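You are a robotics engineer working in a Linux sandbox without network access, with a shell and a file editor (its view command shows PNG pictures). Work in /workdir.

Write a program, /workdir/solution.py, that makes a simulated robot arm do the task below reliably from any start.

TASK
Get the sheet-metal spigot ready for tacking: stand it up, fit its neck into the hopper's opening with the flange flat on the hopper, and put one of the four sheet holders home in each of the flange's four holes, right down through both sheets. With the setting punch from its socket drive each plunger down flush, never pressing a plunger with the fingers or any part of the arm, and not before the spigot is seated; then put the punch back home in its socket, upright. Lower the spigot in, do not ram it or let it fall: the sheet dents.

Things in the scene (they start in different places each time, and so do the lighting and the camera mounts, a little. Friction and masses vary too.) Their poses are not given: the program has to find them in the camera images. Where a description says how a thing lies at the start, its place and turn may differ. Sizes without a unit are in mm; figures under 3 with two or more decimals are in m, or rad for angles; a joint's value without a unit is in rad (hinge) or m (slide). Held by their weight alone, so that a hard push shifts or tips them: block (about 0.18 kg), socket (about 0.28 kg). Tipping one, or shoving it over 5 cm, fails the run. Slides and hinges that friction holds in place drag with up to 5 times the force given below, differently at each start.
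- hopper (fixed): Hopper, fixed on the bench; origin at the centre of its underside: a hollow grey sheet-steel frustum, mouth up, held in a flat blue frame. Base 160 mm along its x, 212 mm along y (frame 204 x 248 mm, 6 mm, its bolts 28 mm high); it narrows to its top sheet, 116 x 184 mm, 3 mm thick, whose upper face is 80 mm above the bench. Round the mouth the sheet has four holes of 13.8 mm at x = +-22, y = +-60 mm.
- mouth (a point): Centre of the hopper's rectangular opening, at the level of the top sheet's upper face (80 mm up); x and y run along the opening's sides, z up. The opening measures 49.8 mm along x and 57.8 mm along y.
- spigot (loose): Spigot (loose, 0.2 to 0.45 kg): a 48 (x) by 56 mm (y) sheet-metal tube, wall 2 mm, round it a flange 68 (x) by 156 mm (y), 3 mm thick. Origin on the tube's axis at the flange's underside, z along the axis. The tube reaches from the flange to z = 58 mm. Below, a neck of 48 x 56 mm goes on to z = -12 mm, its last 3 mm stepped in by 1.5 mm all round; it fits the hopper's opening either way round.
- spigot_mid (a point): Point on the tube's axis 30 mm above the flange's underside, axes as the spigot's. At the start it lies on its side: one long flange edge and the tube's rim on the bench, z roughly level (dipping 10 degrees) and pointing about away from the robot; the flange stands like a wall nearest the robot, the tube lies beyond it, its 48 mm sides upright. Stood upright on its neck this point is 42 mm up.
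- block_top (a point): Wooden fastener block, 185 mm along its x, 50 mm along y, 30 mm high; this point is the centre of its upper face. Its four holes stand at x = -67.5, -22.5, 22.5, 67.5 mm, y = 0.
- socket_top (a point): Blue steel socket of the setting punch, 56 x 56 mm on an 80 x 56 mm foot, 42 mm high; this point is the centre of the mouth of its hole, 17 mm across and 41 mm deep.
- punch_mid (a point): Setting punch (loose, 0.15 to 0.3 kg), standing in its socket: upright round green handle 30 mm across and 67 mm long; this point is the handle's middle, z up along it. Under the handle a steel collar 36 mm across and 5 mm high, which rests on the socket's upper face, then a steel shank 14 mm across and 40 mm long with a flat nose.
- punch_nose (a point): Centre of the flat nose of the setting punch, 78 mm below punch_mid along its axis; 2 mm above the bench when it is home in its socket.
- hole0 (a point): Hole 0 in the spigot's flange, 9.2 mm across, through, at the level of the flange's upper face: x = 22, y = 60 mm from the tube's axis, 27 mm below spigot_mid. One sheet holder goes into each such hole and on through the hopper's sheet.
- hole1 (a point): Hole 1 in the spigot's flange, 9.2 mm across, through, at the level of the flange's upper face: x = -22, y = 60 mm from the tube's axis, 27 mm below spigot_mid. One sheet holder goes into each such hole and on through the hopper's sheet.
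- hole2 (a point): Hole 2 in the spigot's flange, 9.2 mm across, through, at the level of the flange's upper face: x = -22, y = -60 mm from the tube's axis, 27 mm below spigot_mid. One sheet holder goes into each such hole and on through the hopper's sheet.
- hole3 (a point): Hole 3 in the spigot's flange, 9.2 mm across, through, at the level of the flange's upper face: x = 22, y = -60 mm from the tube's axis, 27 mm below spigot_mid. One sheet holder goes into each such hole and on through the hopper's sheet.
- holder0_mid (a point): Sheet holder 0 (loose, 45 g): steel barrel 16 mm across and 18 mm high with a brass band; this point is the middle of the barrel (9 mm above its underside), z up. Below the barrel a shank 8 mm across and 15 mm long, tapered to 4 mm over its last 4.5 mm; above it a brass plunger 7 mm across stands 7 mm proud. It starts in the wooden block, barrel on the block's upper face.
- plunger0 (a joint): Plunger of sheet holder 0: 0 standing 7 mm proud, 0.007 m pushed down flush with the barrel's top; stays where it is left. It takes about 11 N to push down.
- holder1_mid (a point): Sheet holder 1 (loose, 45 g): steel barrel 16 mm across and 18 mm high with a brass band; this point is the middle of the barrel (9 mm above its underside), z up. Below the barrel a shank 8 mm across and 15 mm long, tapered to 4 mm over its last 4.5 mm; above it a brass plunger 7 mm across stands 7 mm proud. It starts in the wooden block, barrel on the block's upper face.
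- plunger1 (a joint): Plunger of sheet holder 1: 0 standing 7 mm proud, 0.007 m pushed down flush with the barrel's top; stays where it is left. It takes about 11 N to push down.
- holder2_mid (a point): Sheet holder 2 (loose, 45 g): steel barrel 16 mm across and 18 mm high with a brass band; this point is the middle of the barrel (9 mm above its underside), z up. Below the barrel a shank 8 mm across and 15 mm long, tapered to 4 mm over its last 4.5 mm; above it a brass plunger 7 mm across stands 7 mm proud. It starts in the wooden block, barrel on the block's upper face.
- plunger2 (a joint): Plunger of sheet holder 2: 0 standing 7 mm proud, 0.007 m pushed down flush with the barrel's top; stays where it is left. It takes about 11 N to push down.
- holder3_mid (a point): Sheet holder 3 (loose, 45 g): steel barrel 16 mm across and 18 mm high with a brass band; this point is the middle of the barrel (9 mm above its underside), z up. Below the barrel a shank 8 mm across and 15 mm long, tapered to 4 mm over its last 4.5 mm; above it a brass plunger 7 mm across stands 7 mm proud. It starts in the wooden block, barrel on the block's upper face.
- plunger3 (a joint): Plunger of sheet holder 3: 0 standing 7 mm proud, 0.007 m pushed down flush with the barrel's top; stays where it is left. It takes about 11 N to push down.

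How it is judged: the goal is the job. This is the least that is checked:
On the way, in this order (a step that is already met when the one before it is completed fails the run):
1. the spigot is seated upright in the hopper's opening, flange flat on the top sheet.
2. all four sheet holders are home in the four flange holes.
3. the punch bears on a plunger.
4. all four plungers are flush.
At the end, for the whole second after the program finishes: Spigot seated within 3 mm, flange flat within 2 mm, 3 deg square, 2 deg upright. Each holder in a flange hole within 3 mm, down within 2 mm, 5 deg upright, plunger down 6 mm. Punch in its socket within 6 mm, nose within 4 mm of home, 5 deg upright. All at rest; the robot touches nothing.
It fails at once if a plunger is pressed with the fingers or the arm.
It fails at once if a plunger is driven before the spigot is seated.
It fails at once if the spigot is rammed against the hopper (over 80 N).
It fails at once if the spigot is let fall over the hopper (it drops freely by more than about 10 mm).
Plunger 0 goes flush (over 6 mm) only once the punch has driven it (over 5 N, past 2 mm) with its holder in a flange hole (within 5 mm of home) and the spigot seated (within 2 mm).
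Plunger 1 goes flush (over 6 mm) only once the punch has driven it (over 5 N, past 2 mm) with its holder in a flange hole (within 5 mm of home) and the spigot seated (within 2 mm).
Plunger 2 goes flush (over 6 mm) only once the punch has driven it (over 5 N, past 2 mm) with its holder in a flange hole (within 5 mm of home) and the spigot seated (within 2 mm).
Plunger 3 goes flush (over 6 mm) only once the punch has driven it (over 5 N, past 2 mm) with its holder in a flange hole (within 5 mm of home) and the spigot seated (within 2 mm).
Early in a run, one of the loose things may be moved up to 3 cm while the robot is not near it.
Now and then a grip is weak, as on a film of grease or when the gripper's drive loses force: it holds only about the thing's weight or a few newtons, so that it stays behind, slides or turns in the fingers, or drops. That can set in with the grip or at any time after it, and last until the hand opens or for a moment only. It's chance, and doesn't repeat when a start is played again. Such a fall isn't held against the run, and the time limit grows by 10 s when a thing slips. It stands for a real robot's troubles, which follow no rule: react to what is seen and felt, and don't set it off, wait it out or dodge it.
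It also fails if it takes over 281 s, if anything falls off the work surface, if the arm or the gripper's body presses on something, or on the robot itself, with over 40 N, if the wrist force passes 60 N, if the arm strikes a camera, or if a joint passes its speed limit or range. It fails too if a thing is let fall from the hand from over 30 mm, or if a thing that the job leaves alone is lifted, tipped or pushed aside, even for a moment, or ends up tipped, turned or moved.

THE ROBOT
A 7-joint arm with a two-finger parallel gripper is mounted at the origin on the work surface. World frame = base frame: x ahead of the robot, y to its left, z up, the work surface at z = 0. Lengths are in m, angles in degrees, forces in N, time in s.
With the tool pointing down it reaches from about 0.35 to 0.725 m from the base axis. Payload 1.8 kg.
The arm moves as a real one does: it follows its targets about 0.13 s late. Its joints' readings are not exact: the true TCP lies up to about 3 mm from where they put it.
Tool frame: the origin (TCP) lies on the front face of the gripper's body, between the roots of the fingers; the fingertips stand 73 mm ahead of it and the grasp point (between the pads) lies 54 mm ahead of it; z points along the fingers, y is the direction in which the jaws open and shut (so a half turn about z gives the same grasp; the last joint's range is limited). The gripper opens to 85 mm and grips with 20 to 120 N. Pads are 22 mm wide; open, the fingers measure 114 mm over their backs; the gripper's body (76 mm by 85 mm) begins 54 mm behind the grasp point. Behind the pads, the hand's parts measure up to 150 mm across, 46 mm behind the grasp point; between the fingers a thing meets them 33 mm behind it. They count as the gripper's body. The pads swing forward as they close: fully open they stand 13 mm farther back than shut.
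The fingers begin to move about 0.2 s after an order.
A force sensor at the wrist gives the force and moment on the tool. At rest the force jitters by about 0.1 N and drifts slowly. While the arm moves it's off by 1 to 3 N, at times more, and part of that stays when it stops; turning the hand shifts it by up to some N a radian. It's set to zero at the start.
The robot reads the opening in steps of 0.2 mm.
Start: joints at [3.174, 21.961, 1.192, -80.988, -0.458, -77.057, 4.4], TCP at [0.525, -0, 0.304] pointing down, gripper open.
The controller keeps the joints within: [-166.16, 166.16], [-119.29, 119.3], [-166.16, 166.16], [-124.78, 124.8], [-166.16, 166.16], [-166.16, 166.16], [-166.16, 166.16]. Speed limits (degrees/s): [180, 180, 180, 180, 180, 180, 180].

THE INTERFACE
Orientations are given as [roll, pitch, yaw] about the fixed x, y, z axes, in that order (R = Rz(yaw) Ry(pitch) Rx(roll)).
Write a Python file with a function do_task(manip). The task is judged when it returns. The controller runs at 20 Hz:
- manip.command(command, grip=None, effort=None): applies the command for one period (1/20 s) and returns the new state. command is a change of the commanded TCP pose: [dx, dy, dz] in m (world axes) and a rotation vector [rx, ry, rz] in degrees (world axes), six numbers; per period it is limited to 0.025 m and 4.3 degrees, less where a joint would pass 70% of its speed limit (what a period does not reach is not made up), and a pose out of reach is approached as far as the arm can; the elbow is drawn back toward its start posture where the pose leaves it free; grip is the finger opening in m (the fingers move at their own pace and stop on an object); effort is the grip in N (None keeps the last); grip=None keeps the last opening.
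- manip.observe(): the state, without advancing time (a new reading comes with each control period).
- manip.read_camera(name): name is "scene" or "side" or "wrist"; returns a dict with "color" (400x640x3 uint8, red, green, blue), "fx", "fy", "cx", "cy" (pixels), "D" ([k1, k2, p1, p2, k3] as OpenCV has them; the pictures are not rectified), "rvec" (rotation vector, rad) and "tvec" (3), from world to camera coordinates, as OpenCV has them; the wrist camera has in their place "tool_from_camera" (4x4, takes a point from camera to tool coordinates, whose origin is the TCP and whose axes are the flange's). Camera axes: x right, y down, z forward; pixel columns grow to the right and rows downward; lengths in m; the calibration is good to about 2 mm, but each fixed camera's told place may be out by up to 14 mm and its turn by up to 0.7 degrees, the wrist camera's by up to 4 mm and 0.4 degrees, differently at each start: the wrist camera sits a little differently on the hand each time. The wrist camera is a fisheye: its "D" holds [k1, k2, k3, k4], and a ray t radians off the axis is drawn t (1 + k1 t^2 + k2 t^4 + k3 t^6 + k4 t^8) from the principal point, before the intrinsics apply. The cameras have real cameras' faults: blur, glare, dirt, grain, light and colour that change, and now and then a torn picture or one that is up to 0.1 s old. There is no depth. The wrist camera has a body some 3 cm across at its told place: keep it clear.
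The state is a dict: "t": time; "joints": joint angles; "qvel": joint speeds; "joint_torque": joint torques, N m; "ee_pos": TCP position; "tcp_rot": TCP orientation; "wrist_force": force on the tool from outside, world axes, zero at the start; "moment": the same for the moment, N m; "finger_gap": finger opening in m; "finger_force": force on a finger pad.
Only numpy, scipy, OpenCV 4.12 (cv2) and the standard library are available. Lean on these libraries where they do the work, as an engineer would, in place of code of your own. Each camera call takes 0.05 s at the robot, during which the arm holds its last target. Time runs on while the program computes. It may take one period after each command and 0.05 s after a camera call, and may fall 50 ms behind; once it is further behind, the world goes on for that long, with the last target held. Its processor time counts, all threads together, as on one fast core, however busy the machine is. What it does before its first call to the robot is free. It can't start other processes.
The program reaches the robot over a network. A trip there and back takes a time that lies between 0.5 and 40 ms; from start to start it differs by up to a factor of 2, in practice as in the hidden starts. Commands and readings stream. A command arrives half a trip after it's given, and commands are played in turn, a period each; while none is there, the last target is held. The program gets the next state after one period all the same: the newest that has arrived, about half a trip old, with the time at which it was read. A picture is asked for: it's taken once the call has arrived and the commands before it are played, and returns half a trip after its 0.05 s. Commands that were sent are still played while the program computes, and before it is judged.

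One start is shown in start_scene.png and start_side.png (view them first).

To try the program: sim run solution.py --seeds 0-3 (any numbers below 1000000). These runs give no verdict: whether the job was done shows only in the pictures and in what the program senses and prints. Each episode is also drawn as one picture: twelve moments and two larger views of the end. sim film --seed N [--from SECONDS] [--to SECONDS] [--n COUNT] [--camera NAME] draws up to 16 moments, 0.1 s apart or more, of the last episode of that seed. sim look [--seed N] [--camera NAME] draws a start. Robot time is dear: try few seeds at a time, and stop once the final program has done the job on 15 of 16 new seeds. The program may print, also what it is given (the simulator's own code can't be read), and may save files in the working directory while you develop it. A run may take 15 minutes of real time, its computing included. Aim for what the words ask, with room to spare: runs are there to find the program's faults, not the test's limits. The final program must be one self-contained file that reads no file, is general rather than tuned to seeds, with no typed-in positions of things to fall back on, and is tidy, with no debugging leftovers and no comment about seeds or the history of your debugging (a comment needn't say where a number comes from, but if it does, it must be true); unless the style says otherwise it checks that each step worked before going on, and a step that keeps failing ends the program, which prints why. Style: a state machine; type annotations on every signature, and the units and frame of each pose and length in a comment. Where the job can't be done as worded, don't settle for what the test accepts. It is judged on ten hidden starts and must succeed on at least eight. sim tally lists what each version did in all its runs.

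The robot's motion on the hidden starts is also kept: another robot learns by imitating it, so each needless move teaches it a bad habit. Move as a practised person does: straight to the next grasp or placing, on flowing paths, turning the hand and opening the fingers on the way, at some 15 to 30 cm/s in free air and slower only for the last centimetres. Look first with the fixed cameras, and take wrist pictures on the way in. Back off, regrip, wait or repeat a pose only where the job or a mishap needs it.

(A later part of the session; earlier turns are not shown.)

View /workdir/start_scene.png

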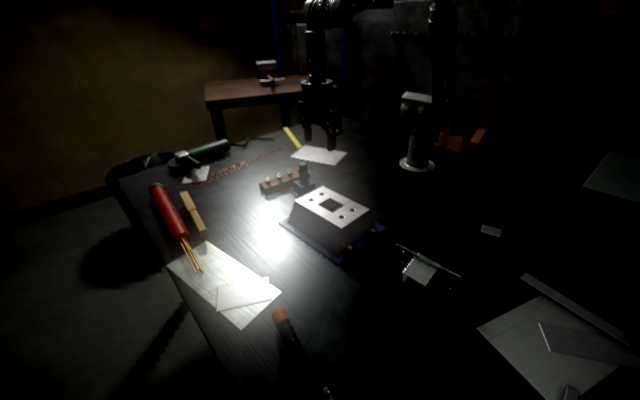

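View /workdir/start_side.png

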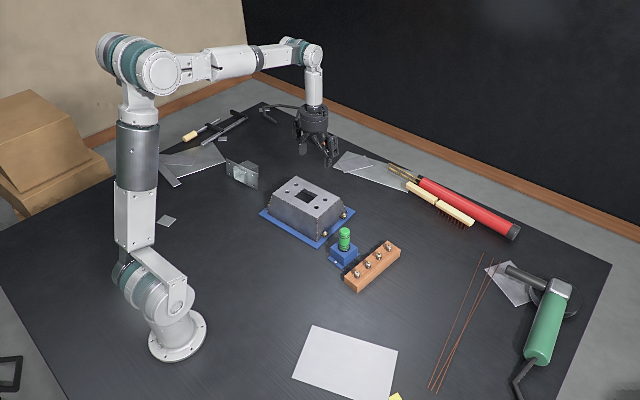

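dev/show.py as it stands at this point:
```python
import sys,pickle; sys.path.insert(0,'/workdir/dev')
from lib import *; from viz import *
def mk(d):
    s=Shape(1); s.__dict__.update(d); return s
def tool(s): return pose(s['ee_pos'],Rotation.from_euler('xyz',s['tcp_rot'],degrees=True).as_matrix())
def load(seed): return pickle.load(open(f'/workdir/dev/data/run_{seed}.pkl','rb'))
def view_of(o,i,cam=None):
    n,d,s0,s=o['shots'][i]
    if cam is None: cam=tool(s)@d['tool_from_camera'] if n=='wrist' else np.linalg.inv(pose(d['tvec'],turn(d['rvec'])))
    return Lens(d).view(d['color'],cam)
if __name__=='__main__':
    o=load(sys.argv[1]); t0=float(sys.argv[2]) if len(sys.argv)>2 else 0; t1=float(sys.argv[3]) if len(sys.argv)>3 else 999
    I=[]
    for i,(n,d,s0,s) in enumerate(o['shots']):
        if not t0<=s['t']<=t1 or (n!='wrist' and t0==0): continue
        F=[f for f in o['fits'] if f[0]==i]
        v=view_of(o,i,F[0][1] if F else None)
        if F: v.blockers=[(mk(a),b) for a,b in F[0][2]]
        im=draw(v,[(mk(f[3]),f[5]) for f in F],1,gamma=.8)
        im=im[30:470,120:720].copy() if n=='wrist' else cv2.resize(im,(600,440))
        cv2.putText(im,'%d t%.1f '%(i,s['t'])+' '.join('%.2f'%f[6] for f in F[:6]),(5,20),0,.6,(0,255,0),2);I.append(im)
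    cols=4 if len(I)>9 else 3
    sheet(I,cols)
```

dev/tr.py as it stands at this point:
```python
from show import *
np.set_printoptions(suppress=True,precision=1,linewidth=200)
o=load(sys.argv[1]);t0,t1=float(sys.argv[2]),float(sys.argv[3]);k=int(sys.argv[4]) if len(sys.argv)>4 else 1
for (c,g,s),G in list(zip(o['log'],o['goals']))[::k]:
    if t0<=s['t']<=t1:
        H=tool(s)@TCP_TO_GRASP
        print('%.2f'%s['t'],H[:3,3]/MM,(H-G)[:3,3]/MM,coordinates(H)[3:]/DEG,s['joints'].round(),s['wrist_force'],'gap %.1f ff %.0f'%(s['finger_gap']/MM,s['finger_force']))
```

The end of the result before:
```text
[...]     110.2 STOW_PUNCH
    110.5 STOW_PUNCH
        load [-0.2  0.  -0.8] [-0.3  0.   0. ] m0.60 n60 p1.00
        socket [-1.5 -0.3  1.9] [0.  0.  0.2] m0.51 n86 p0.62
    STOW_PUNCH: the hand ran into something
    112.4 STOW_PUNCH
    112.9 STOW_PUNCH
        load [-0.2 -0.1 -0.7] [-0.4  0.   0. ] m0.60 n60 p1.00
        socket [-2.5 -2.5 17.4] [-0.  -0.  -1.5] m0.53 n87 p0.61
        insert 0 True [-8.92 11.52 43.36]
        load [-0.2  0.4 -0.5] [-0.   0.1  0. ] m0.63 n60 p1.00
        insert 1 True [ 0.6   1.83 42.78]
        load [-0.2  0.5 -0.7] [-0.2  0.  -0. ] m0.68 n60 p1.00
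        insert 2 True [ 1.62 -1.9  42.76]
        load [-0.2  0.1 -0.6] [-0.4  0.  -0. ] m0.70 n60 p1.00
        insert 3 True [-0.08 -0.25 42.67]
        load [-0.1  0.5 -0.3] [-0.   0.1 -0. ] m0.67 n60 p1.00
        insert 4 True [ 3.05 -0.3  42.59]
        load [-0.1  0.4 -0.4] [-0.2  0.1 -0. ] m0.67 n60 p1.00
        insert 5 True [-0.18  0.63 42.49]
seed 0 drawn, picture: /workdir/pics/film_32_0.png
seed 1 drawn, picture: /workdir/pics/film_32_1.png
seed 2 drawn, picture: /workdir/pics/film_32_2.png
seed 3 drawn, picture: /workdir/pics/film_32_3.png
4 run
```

```bash
cd /workdir/dev; cat > pick.py <<'E'
from show import *
# args: seed:time ... ; shows the picture nearest each time with its fits, zoomed
I=[];C={}
for a in sys.argv[1:]:
    sd,t=a.split(':');o=C.setdefault(sd,None) or load(sd);C[sd]=o
    i=int(np.argmin([abs(s[3]['t']-float(t))+(s[0]!='wrist') for s in o['shots']]))
    F=[f for f in o['fits'] if f[0]==i];v=view_of(o,i,F[0][1] if F else None)
    if F: v.blockers=[(mk(a),b) for a,b in F[0][2]]
    F2=F[:1]+([max(F[1:],key=lambda f:f[6])] if len(F)>1 else [])+(F[-1:] if len(F)>2 else [])
    im=draw(v,[(mk(f[3]),f[5]) for f in F2],1.5,gamma=.8)[150:700,330:950].copy()
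    cv2.putText(im,'s%s #%d t%.1f '%(sd,i,o['shots'][i][3]['t'])+' '.join('%.2f'%f[6] for f in F2),(5,20),0,.6,(0,255,0),2);I.append(im)
sheet(I,3)
E
python3 pick.py 0:7.2 3:7.3 0:43 0:51.3 1:55.5 1:62.8 2:59.7 3:68.7 3:82.5
```

View /workdir/m.png

```text
Traceback (most recent call last):
  File "/workdir/dev/pick.py", line 5, in <module>
    sd,t=a.split(':');o=C.setdefault(sd,None) or load(sd);C[sd]=o
                                                 ~~~~^^^^
  File "/workdir/dev/show.py", line 6, in load
    def load(seed): return pickle.load(open(f'/workdir/dev/data/run_{seed}.pkl','rb'))
                                       ~~~~^^^^^^^^^^^^^^^^^^^^^^^^^^^^^^^^^^^^^^^^^^
FileNotFoundError: [Errno 2] No such file or directory: '/workdir/dev/data/run_3.pkl'
```

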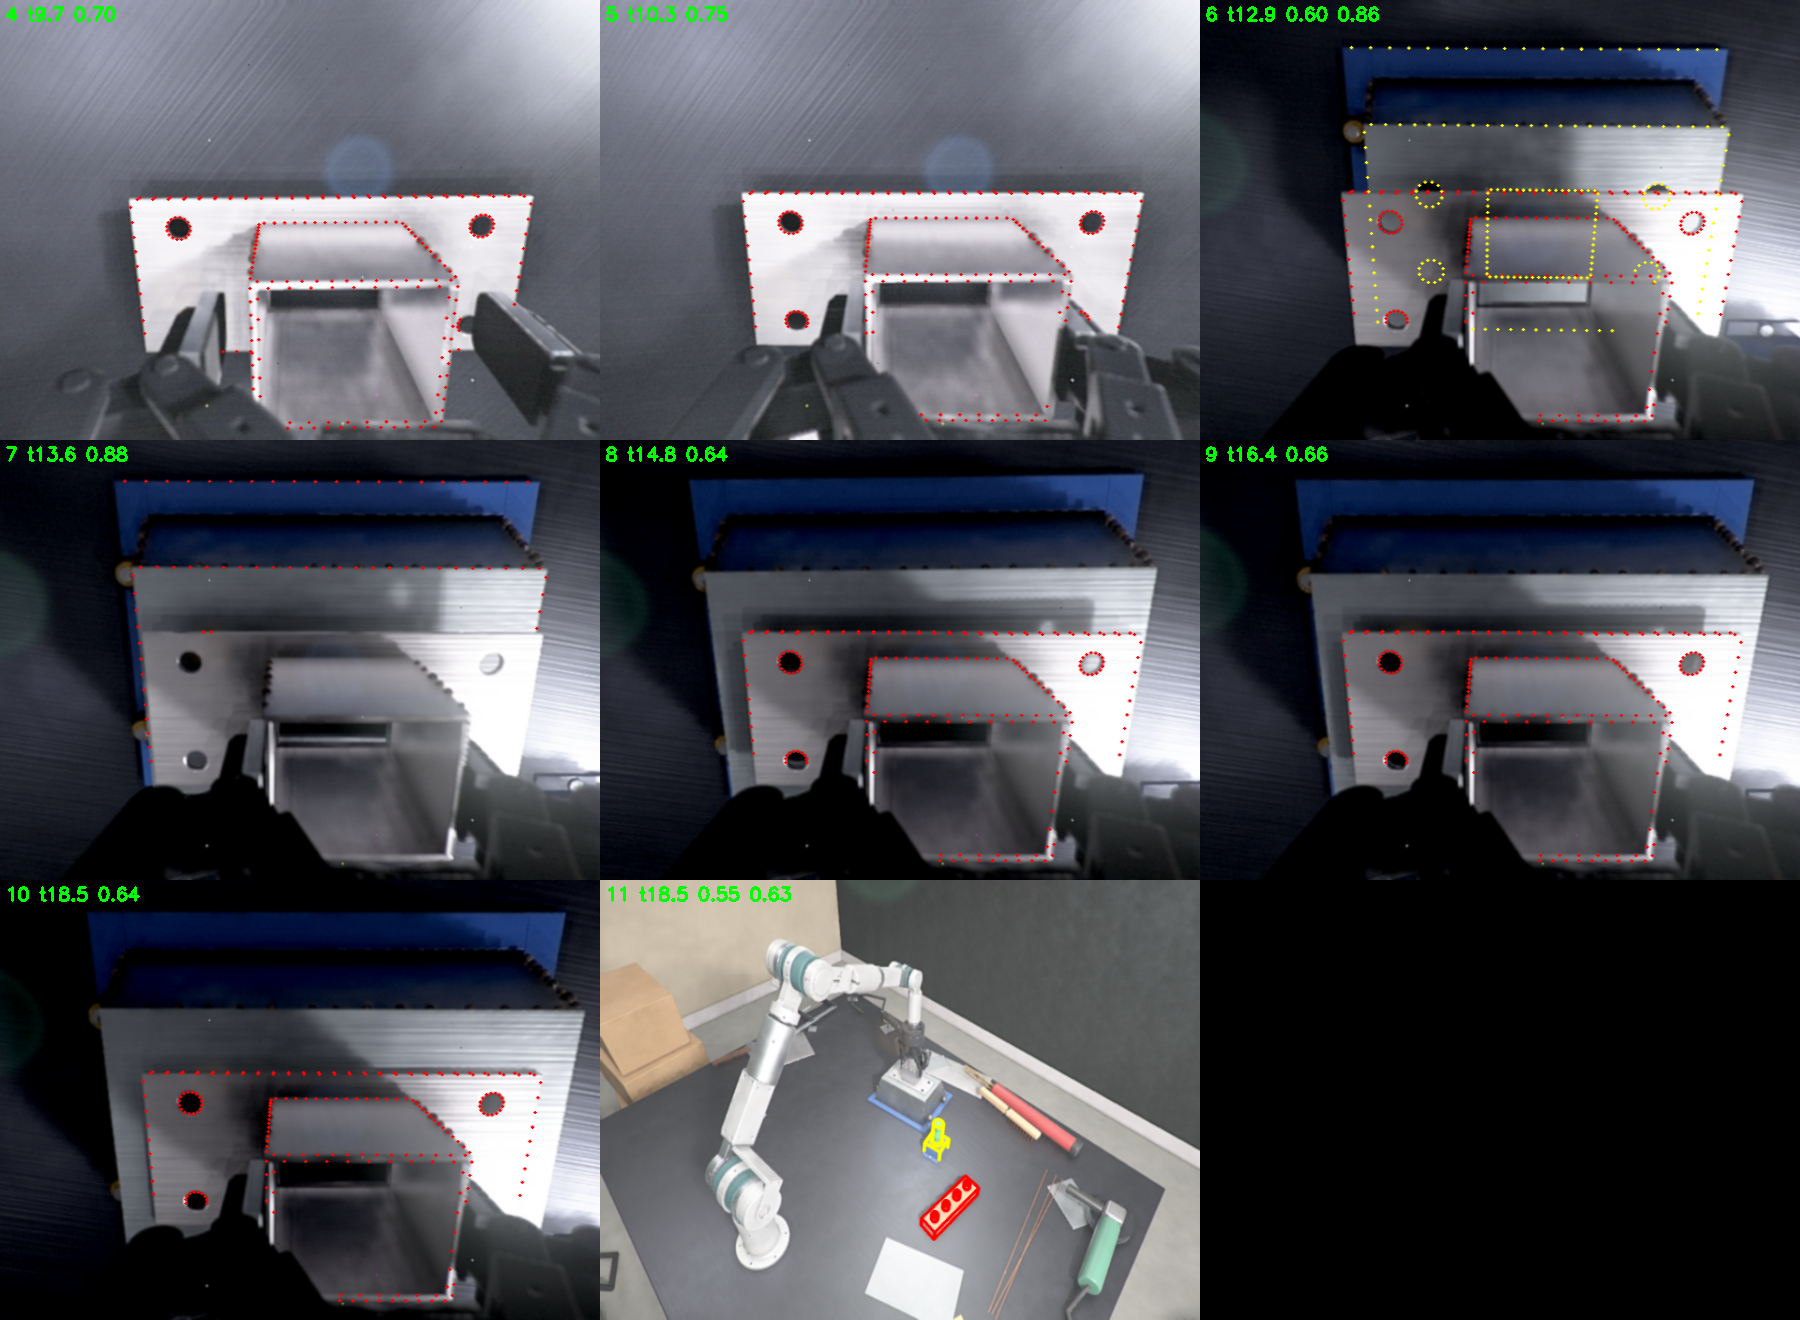

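```bash
cd /workdir/dev; python3 pick.py 0:7.2 0:43 0:51.3 1:55.5 1:62.8 1:60.7 2:57.4 2:59.7 9:58
```

View /workdir/m.png

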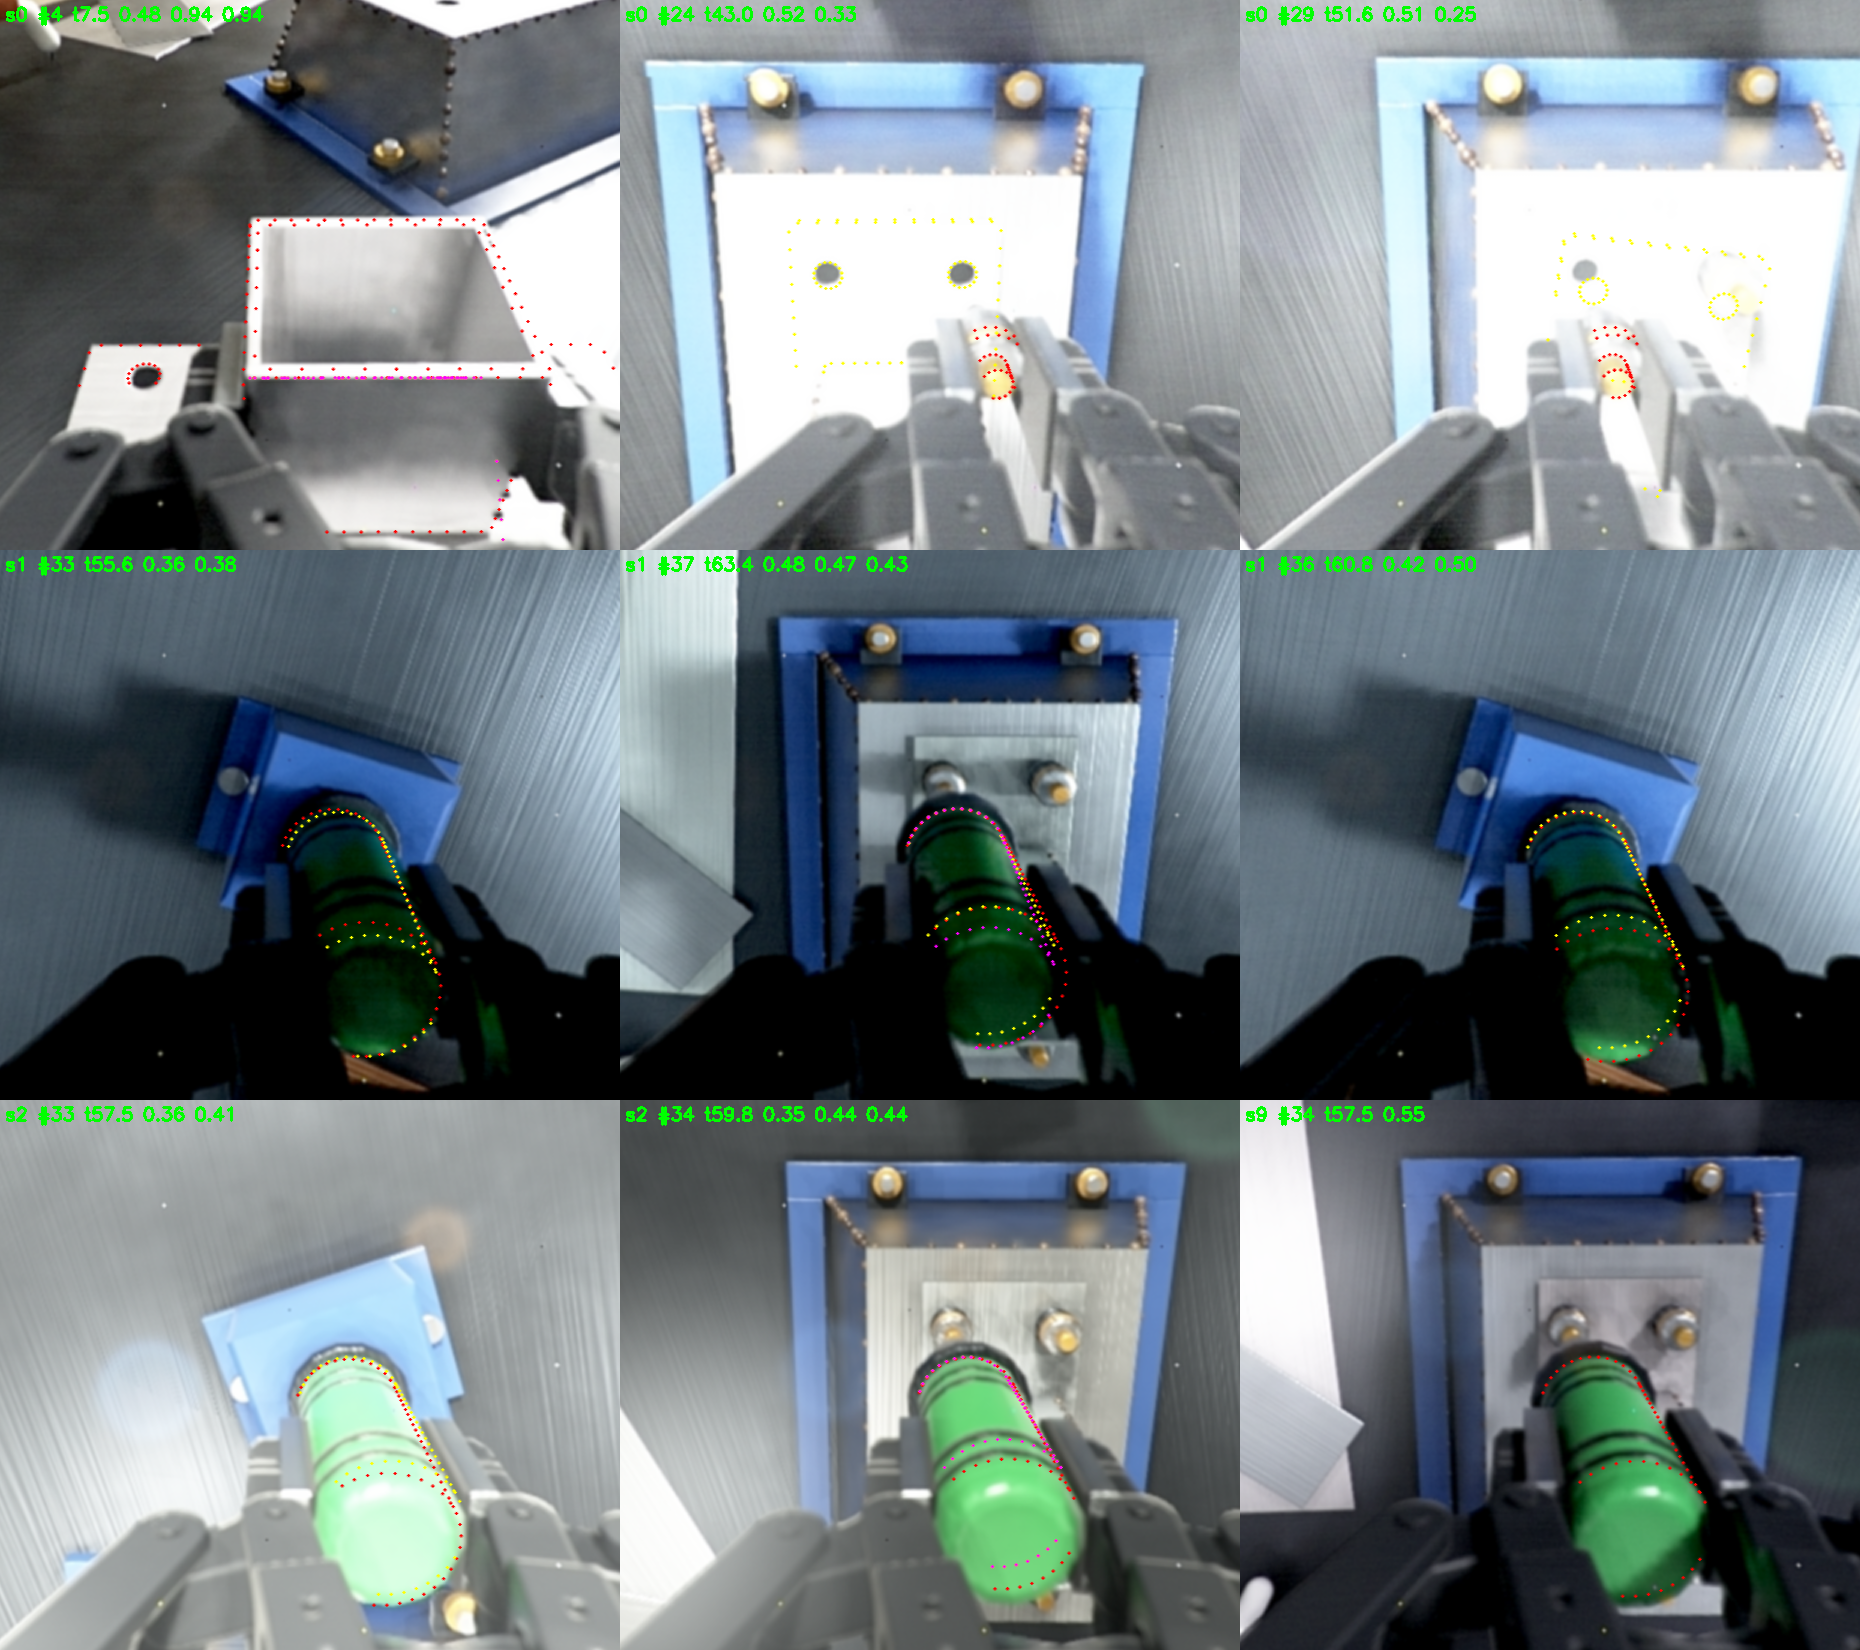

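```bash
cd /workdir/dev; python3 tr.py 9 55.2 56.9; python3 tr.py 2 57 58.6;  cat > t6.py <<'E'
from show import *
np.set_printoptions(suppress=True,precision=1,linewidth=170)
from scipy.signal import find_peaks
for sd,i in ((9,33),(2,33),(1,33),(1,36),(9,34),(2,34)):
    o=load(sd);F=[f for f in o['fits'] if f[0]==i][0];v=view_of(o,i,F[1]);fr=F[4]
    eye=apply(np.linalg.inv(fr),v.camera[:3,3]);a0=np.arctan2(eye[1],eye[0])
    z=np.arange(36,112,.25);G=0
    for a in a0+np.linspace(-.4,.4,9):
        uv=v.pixels(apply(fr,np.c_[0*z+.0148*np.cos(a),0*z+.0148*np.sin(a),z*MM])).astype(np.float32)
        G=G+cv2.remap(v.image,uv[None],None,cv2.INTER_LINEAR)[0,:,1]/9
    d=np.gradient(cv2.GaussianBlur(G,(1,9),2).ravel())
    print(sd,i,'up',z[find_peaks(d,prominence=.15*d.max(),height=0)[0]],'down',z[find_peaks(-d,prominence=.15*d.max(),height=0)[0]])
E
python3 t6.py; python3 pick.py 9:54.3 9:68.2 2:55.8 2:62 1:59.3 1:71.5
```

View /workdir/m.png

```text
55.20 [ 543.9 -158.1   97. ] [-0.1  0.1  8.5] [-80.4  -0.1  -0. ] [-13.  35.   1. -87.  -1. -59.  68.] [-1.9 -1.3 -0.9] gap 52.0 ff 0
55.25 [ 543.9 -158.1   93.3] [-0.1  0.2  5.3] [-80.4  -0.   -0. ] [-13.  35.   1. -87.  -1. -58.  68.] [-1.8 -1.  -0.6] gap 52.0 ff 0
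55.30 [ 543.9 -158.    90.9] [-0.1  0.2  2.9] [-80.4  -0.   -0. ] [-13.  35.   1. -87.  -1. -58.  68.] [-1.4 -1.1 -0.6] gap 52.0 ff 0
55.35 [ 543.9 -158.1   89.7] [-0.1  0.1  1.7] [-80.4  -0.1  -0. ] [-13.  35.   1. -87.  -1. -58.  68.] [-1.9 -1.6 -0.5] gap 52.0 ff 0
55.40 [ 544.  -158.2   89.1] [0.  0.1 1.1] [-80.4  -0.1   0. ] [-13.  35.   1. -87.  -1. -58.  68.] [-1.7 -1.3 -0.3] gap 52.0 ff 0
55.45 [ 544.1 -158.2   89. ] [0.1 0.  1. ] [-80.4  -0.1   0. ] [-13.  35.   1. -87.  -1. -58.  68.] [-1.7 -1.3 -0.1] gap 52.0 ff 0
55.50 [ 544.2 -158.2   88.9] [0.2 0.  0.9] [-80.4  -0.1   0. ] [-13.  35.   1. -87.  -1. -58.  68.] [-1.7 -1.2 -0.1] gap 52.0 ff 0
55.55 [ 544.2 -158.2   88.9] [0.2 0.  0.9] [-80.4  -0.1   0. ] [-13.  35.   1. -87.  -1. -58.  68.] [-1.7 -1.3 -0.2] gap 48.4 ff 0
55.60 [ 544.1 -158.2   88.8] [0.1 0.  0.8] [-80.4  -0.1   0. ] [-13.  35.   1. -87.  -1. -58.  68.] [-1.9 -1.3 -0.2] gap 41.3 ff 0
55.65 [ 544.1 -158.2   88.8] [0.1 0.1 0.8] [-80.4  -0.1   0. ] [-13.  35.   1. -87.  -1. -58.  68.] [-1.8 -1.3 -0.3] gap 33.7 ff 0
55.70 [ 544.1 -158.3   89.2] [ 0.1 -0.   1.2] [-80.4  -0.1   0. ] [-13.  35.   1. -87.  -1. -58.  68.] [-1.4 -0.6  4.7] gap 27.9 ff 119
55.75 [ 544.1 -158.3   89.2] [ 0.1 -0.   1.2] [-80.4  -0.2   0. ] [-13.  35.   1. -87.  -1. -58.  68.] [-1.7 -1.2  3.9] gap 27.7 ff 118
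55.87 [ 544.1 -158.2   89.2] [ 0.1 -0.   0.7] [-80.4  -0.2   0. ] [-13.  35.   1. -87.  -1. -58.  69.] [-1.9 -1.4  3.6] gap 27.7 ff 118
55.92 [ 544.1 -158.3   89.2] [ 0.1 -0.  -0.6] [-80.4  -0.2   0. ] [-13.  35.   1. -87.  -1. -58.  69.] [-1.8 -1.5  3.9] gap 27.7 ff 118
55.97 [ 544.1 -158.3   89.2] [ 0.1 -0.  -3.6] [-80.4  -0.1   0. ] [-13.  35.   1. -87.  -1. -58.  68.] [-1.8 -1.2  4.4] gap 27.7 ff 118
56.02 [ 544.1 -158.3   89.2] [ 0.1 -0.  -8.3] [-80.4  -0.1   0. ] [-13.  35.   1. -87.  -1. -58.  68.] [-1.6 -1.1  4.5] gap 27.7 ff 118
56.07 [ 543.8 -158.1   89.3] [ -0.2   0.1 -14.6] [-80.4  -0.1  -0.1] [-13.  35.   1. -87.  -1. -58.  68.] [ 0.3 -2.  -1.2] gap 27.7 ff 118
56.12 [ 541.5 -156.6   90.2] [ -2.5   1.6 -20.9] [-80.6   0.3  -0.4] [-13.  35.   1. -87.  -0. -58.  68.] [-1.2 -1.1 -4.2] gap 27.7 ff 118
56.17 [ 540.4 -156.2   94.7] [ -3.6   2.  -23.8] [-80.6   0.4  -0.6] [-13.  35.   1. -87.  -0. -59.  68.] [-2.1 -0.7 -3.8] gap 27.7 ff 118
56.22 [ 540.8 -156.9  101.8] [ -3.2   1.3 -24.2] [-80.5   0.3  -0.6] [-13.  34.   1. -86.  -1. -60.  68.] [-2.3 -0.8 -2.8] gap 27.7 ff 118
56.27 [ 541.8 -157.6  109.8] [ -2.2   0.5 -23.8] [-80.5   0.1  -0.4] [-13.  34.   1. -86.  -1. -61.  69.] [-2.2 -1.7 -2.2] gap 27.7 ff 118
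56.32 [ 542.9 -158.   117.7] [ -2.5  -1.4 -24.2] [-80.5   0.1  -0.2] [-13.  33.   1. -85.  -1. -62.  69.] [-0.8 -1.7 -2.4] gap 27.7 ff 118
56.37 [ 542.9 -158.   125.4] [ -5.5  -4.8 -25.1] [-80.6   0.1  -0.2] [-13.  33.   1. -85.  -1. -63.  69.] [-2.4 -1.6 -2.3] gap 27.7 ff 118
56.42 [ 543.1 -157.8  133.3] [-10.2 -10.1 -26.1] [-80.7   0.1  -0.3] [-13.  32.   1. -84.  -1. -64.  69.] [-2.  -1.5 -2.8] gap 27.7 ff 118
56.47 [ 543.5 -157.7  141.6] [-16.  -16.9 -26.7] [-80.9   0.2  -0.5] [-13.  32.   1. -83.  -1. -66.  69.] [-2.7 -1.9 -3.1] gap 27.7 ff 118
56.52 [ 546.2 -157.1  150.4] [-20.5 -24.4 -26.4] [-81.   -0.2  -0.7] [-13.  32.   1. -82.  -1. -67.  70.] [-2.  -2.8 -2.9] gap 27.7 ff 118
56.57 [ 551.1 -152.6  159.3] [-23.2 -28.4 -25.2] [-81.2  -0.2  -0.6] [-12.  32.   1. -81.  -1. -68.  70.] [-3.1 -3.1 -1.6] gap 27.7 ff 118
56.62 [ 557.4 -145.9  168.1] [-24.8 -30.6 -23.5] [-81.2  -0.2  -0.6] [-12.  32.   2. -79.  -1. -70.  71.] [-2.5 -3.1 -2.7] gap 27.7 ff 118
56.67 [ 565.3 -136.1  177.8] [-25.  -29.9 -20.4] [-81.1  -0.1  -0.3] [-11.  32.   2. -77.  -1. -71.  72.] [-2.1 -2.1 -0.5] gap 27.7 ff 118
56.72 [ 574.  -125.1  186.3] [-24.6 -28.2 -17.9] [-81.1   0.2  -0. ] [-10.  32.   3. -75.  -1. -73.  73.] [-1.  -0.7 -1.8] gap 27.7 ff 118
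56.77 [ 582.1 -115.7  193.6] [-24.9 -28.3 -16.2] [-80.9   0.   -0.1] [ -9.  32.   3. -73.  -2. -74.  74.] [-1.7 -1.5 -1.9] gap 27.7 ff 118
56.82 [ 590.3 -105.9  200.3] [-25.2 -28.2 -14.5] [-80.8  -0.   -0.1] [ -9.  33.   3. -72.  -2. -76.  76.] [-2.7 -1.3 -1.2] gap 27.7 ff 118
56.87 [598.6 -95.6 206.3] [-25.6 -27.7 -13.1] [-80.8   0.1  -0. ] [ -8.  34.   4. -69.  -2. -77.  77.] [-1.8 -1.3 -2.2] gap 27.7 ff 118
57.02 [ 563.5 -231.3   92.4] [-0.3 -0.   4.4] [-104.    -0.2   -0.1] [-20.  40.   2. -78.  -2. -62.  87.] [-1.7 -0.2 -0.1] gap 52.0 ff 0
57.07 [ 563.3 -231.7   90.2] [-0.4 -0.5  2.2] [-104.    -0.2   -0.1] [-20.  40.   2. -78.  -2. -62.  87.] [-1.5 -0.5 -0.1] gap 52.0 ff 0
57.12 [ 563.2 -232.3   89.1] [-0.5 -1.   1.1] [-104.1   -0.2   -0.1] [-20.  40.   2. -78.  -2. -62.  87.] [-1.4 -0.2 -0.1] gap 52.0 ff 0
57.17 [ 563.2 -232.6   88.6] [-0.6 -1.3  0.6] [-104.1   -0.2   -0. ] [-20.  40.   2. -78.  -2. -62.  87.] [-1.6 -0.4 -0.2] gap 52.0 ff 0
57.22 [ 563.2 -233.    88.5] [-0.6 -1.7  0.5] [-104.1   -0.3   -0. ] [-20.  40.   2. -78.  -2. -62.  87.] [-1.7 -0.3 -0.3] gap 52.0 ff 0
57.27 [ 563.3 -232.8   88.5] [-0.5 -1.5  0.5] [-104.1   -0.2   -0. ] [-20.  40.   2. -78.  -2. -62.  87.] [-1.5 -0.6 -0. ] gap 47.3 ff 0
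57.32 [ 563.3 -232.5   88.4] [-0.4 -1.3  0.4] [-104.1   -0.2   -0. ] [-20.  40.   2. -78.  -2. -62.  87.] [-1.4 -0.3  0. ] gap 40.0 ff 0
57.37 [ 563.3 -232.6   88.4] [-0.5 -1.3  0.4] [-104.1   -0.2   -0. ] [-20.  40.   2. -78.  -2. -62.  87.] [-1.4 -0.3  0.2] gap 32.6 ff 0
57.42 [ 563.4 -232.6   88.8] [-0.3 -1.4  0.8] [-104.1   -0.3    0. ] [-20.  40.   2. -78.  -2. -62.  87.] [-1.5 -0.4 -0.6] gap 27.7 ff 118
57.47 [ 563.4 -232.6   88.8] [-0.3 -1.4  0.8] [-104.1   -0.3    0. ] [-20.  40.   2. -78.  -2. -62.  87.] [-1.7 -0.4  1.8] gap 27.7 ff 118
57.58 [ 563.5 -232.6   88.8] [-0.3 -1.4  0.3] [-104.1   -0.4   -0. ] [-20.  40.   2. -78.  -2. -62.  87.] [-1.5 -0.2  4.2] gap 27.7 ff 118
57.63 [ 563.4 -232.6   88.8] [-0.3 -1.4 -1.2] [-104.1   -0.3    0. ] [-20.  40.   2. -78.  -2. -62.  87.] [-1.5 -0.1  4.1] gap 27.7 ff 118
57.68 [ 563.4 -232.6   88.8] [-0.3 -1.4 -4.5] [-104.1   -0.3    0. ] [-20.  40.   2. -78.  -2. -62.  87.] [-1.5 -0.2  4. ] gap 27.7 ff 118
57.73 [ 563.4 -232.6   88.8] [-0.3 -1.4 -9.6] [-104.1   -0.3    0. ] [-20.  40.   2. -78.  -2. -62.  87.] [-1.6 -0.4  3.6] gap 27.7 ff 118
57.78 [ 562.6 -232.1   88.9] [ -1.1  -0.9 -16.2] [-104.1   -0.3   -0.2] [-20.  40.   2. -78.  -2. -62.  87.] [-0.5 -1.5 -1.5] gap 27.7 ff 118
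57.83 [ 560.6 -230.2   90.2] [ -3.2   1.  -22.2] [-104.2    0.    -0.6] [-20.  40.   2. -78.  -2. -63.  87.] [-1.9 -0.7 -4.3] gap 27.7 ff 118
57.88 [ 559.5 -229.3   95.2] [ -4.3   1.9 -24.4] [-104.1    0.    -0.9] [-20.  39.   3. -78.  -2. -64.  87.] [-2.4 -0.8 -3.8] gap 27.7 ff 118
57.93 [ 559.9 -229.2  102.8] [ -3.9   2.  -23.2] [-104.    -0.    -0.9] [-20.  39.   3. -77.  -2. -65.  87.] [-1.4 -1.2 -2.7] gap 27.7 ff 118
57.98 [ 561.2 -229.3  111.1] [ -2.6   2.  -20.8] [-104.    -0.    -0.7] [-20.  38.   3. -77.  -2. -65.  87.] [-2.6 -0.6 -2.2] gap 27.7 ff 118
58.03 [ 562.5 -229.6  118.9] [ -1.3   1.5 -18.3] [-104.    -0.1   -0.4] [-20.  38.   3. -76.  -2. -66.  87.] [-1.  -0.4 -2.3] gap 27.7 ff 118
58.08 [ 562.7 -230.   126. ] [ -1.2   0.7 -16.6] [-103.9   -0.2   -0.3] [-20.  38.   3. -76.  -2. -67.  87.] [-1.5 -0.3 -2.9] gap 27.7 ff 118
58.13 [ 563.  -229.7  132.2] [ -1.4   0.2 -15.7] [-104.    -0.1   -0.3] [-20.  37.   3. -75.  -2. -68.  87.] [-1.5  0.1 -3. ] gap 27.7 ff 118
58.18 [ 563.4 -229.7  138.1] [ -1.5  -0.9 -15.3] [-104.    -0.1   -0.2] [-20.  37.   3. -75.  -2. -68.  87.] [-1.6 -0.3 -3.1] gap 27.7 ff 118
58.23 [ 563.6 -229.9  143.9] [ -2.  -3. -15.] [-103.9   -0.2   -0.2] [-20.  37.   3. -75.  -2. -69.  87.] [-1.3 -0.9 -3.1] gap 27.7 ff 118
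58.28 [ 563.9 -229.7  149.6] [ -2.8  -5.3 -14.8] [-104.1   -0.2   -0.1] [-20.  36.   3. -74.  -2. -70.  87.] [-1.8 -0.9 -2.6] gap 27.7 ff 118
58.33 [ 564.2 -229.3  155.2] [ -4.   -8.3 -14.6] [-104.2   -0.2   -0.1] [-20.  36.   3. -74.  -2. -70.  87.] [-1.5 -0.1 -2.3] gap 27.7 ff 118
58.38 [ 564.5 -228.9  160.9] [ -5.4 -11.9 -14.2] [-104.2   -0.5   -0.1] [-20.  36.   3. -73.  -2. -71.  87.] [-1.8 -1.3 -2.2] gap 27.7 ff 118
58.43 [ 565.9 -226.1  166.5] [ -6.1 -13.9 -13.8] [-104.2   -0.4   -0.1] [-20.  36.   3. -73.  -2. -72.  88.] [-1.6 -2.  -1.6] gap 27.7 ff 118
58.48 [ 567.9 -221.4  171.8] [ -6.5 -14.7 -13.5] [-104.2   -0.3   -0.1] [-20.  35.   3. -72.  -2. -73.  88.] [-1.8 -1.5 -2.7] gap 27.7 ff 118
58.53 [ 570.3 -215.8  176.9] [ -6.7 -15.3 -13.3] [-104.2   -0.2   -0.1] [-19.  35.   3. -72.  -2. -73.  88.] [-1.6 -0.3 -2.1] gap 27.7 ff 118
58.58 [ 572.8 -210.2  182. ] [ -7.2 -16.5 -12.8] [-104.1   -0.2   -0.1] [-19.  35.   4. -71.  -2. -74.  89.] [-0.7 -0.  -2.8] gap 27.7 ff 118
9 33 up [ 47.5  56.8  64.5  96.  104. ] down [ 41.8  53.2  61.2  93.2 101.5]
2 33 up [ 44.5  54.8  62.8  94.5 102.5] down [ 39.   51.5  59.8  92.  100.2]
1 33 up [ 37.   44.2  55.   63.   95.2 103.2] down [ 40.8  51.   58.8  90.2  98.8 108. ]
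1 36 up [ 41.   48.2  59.   66.8  80.5  98.  105.8] down [ 36.8  44.8  55.5  63.2  71.8  94.  102.2]
9 34 up [ 45.5  55.   63.2  95.  103. ] down [ 51.   59.2  91.5 100.  108.5]
2 34 up [ 45.5  56.2  64.8  97.8 106. ] down [ 39.   52.   61.   94.2 102.8]
```

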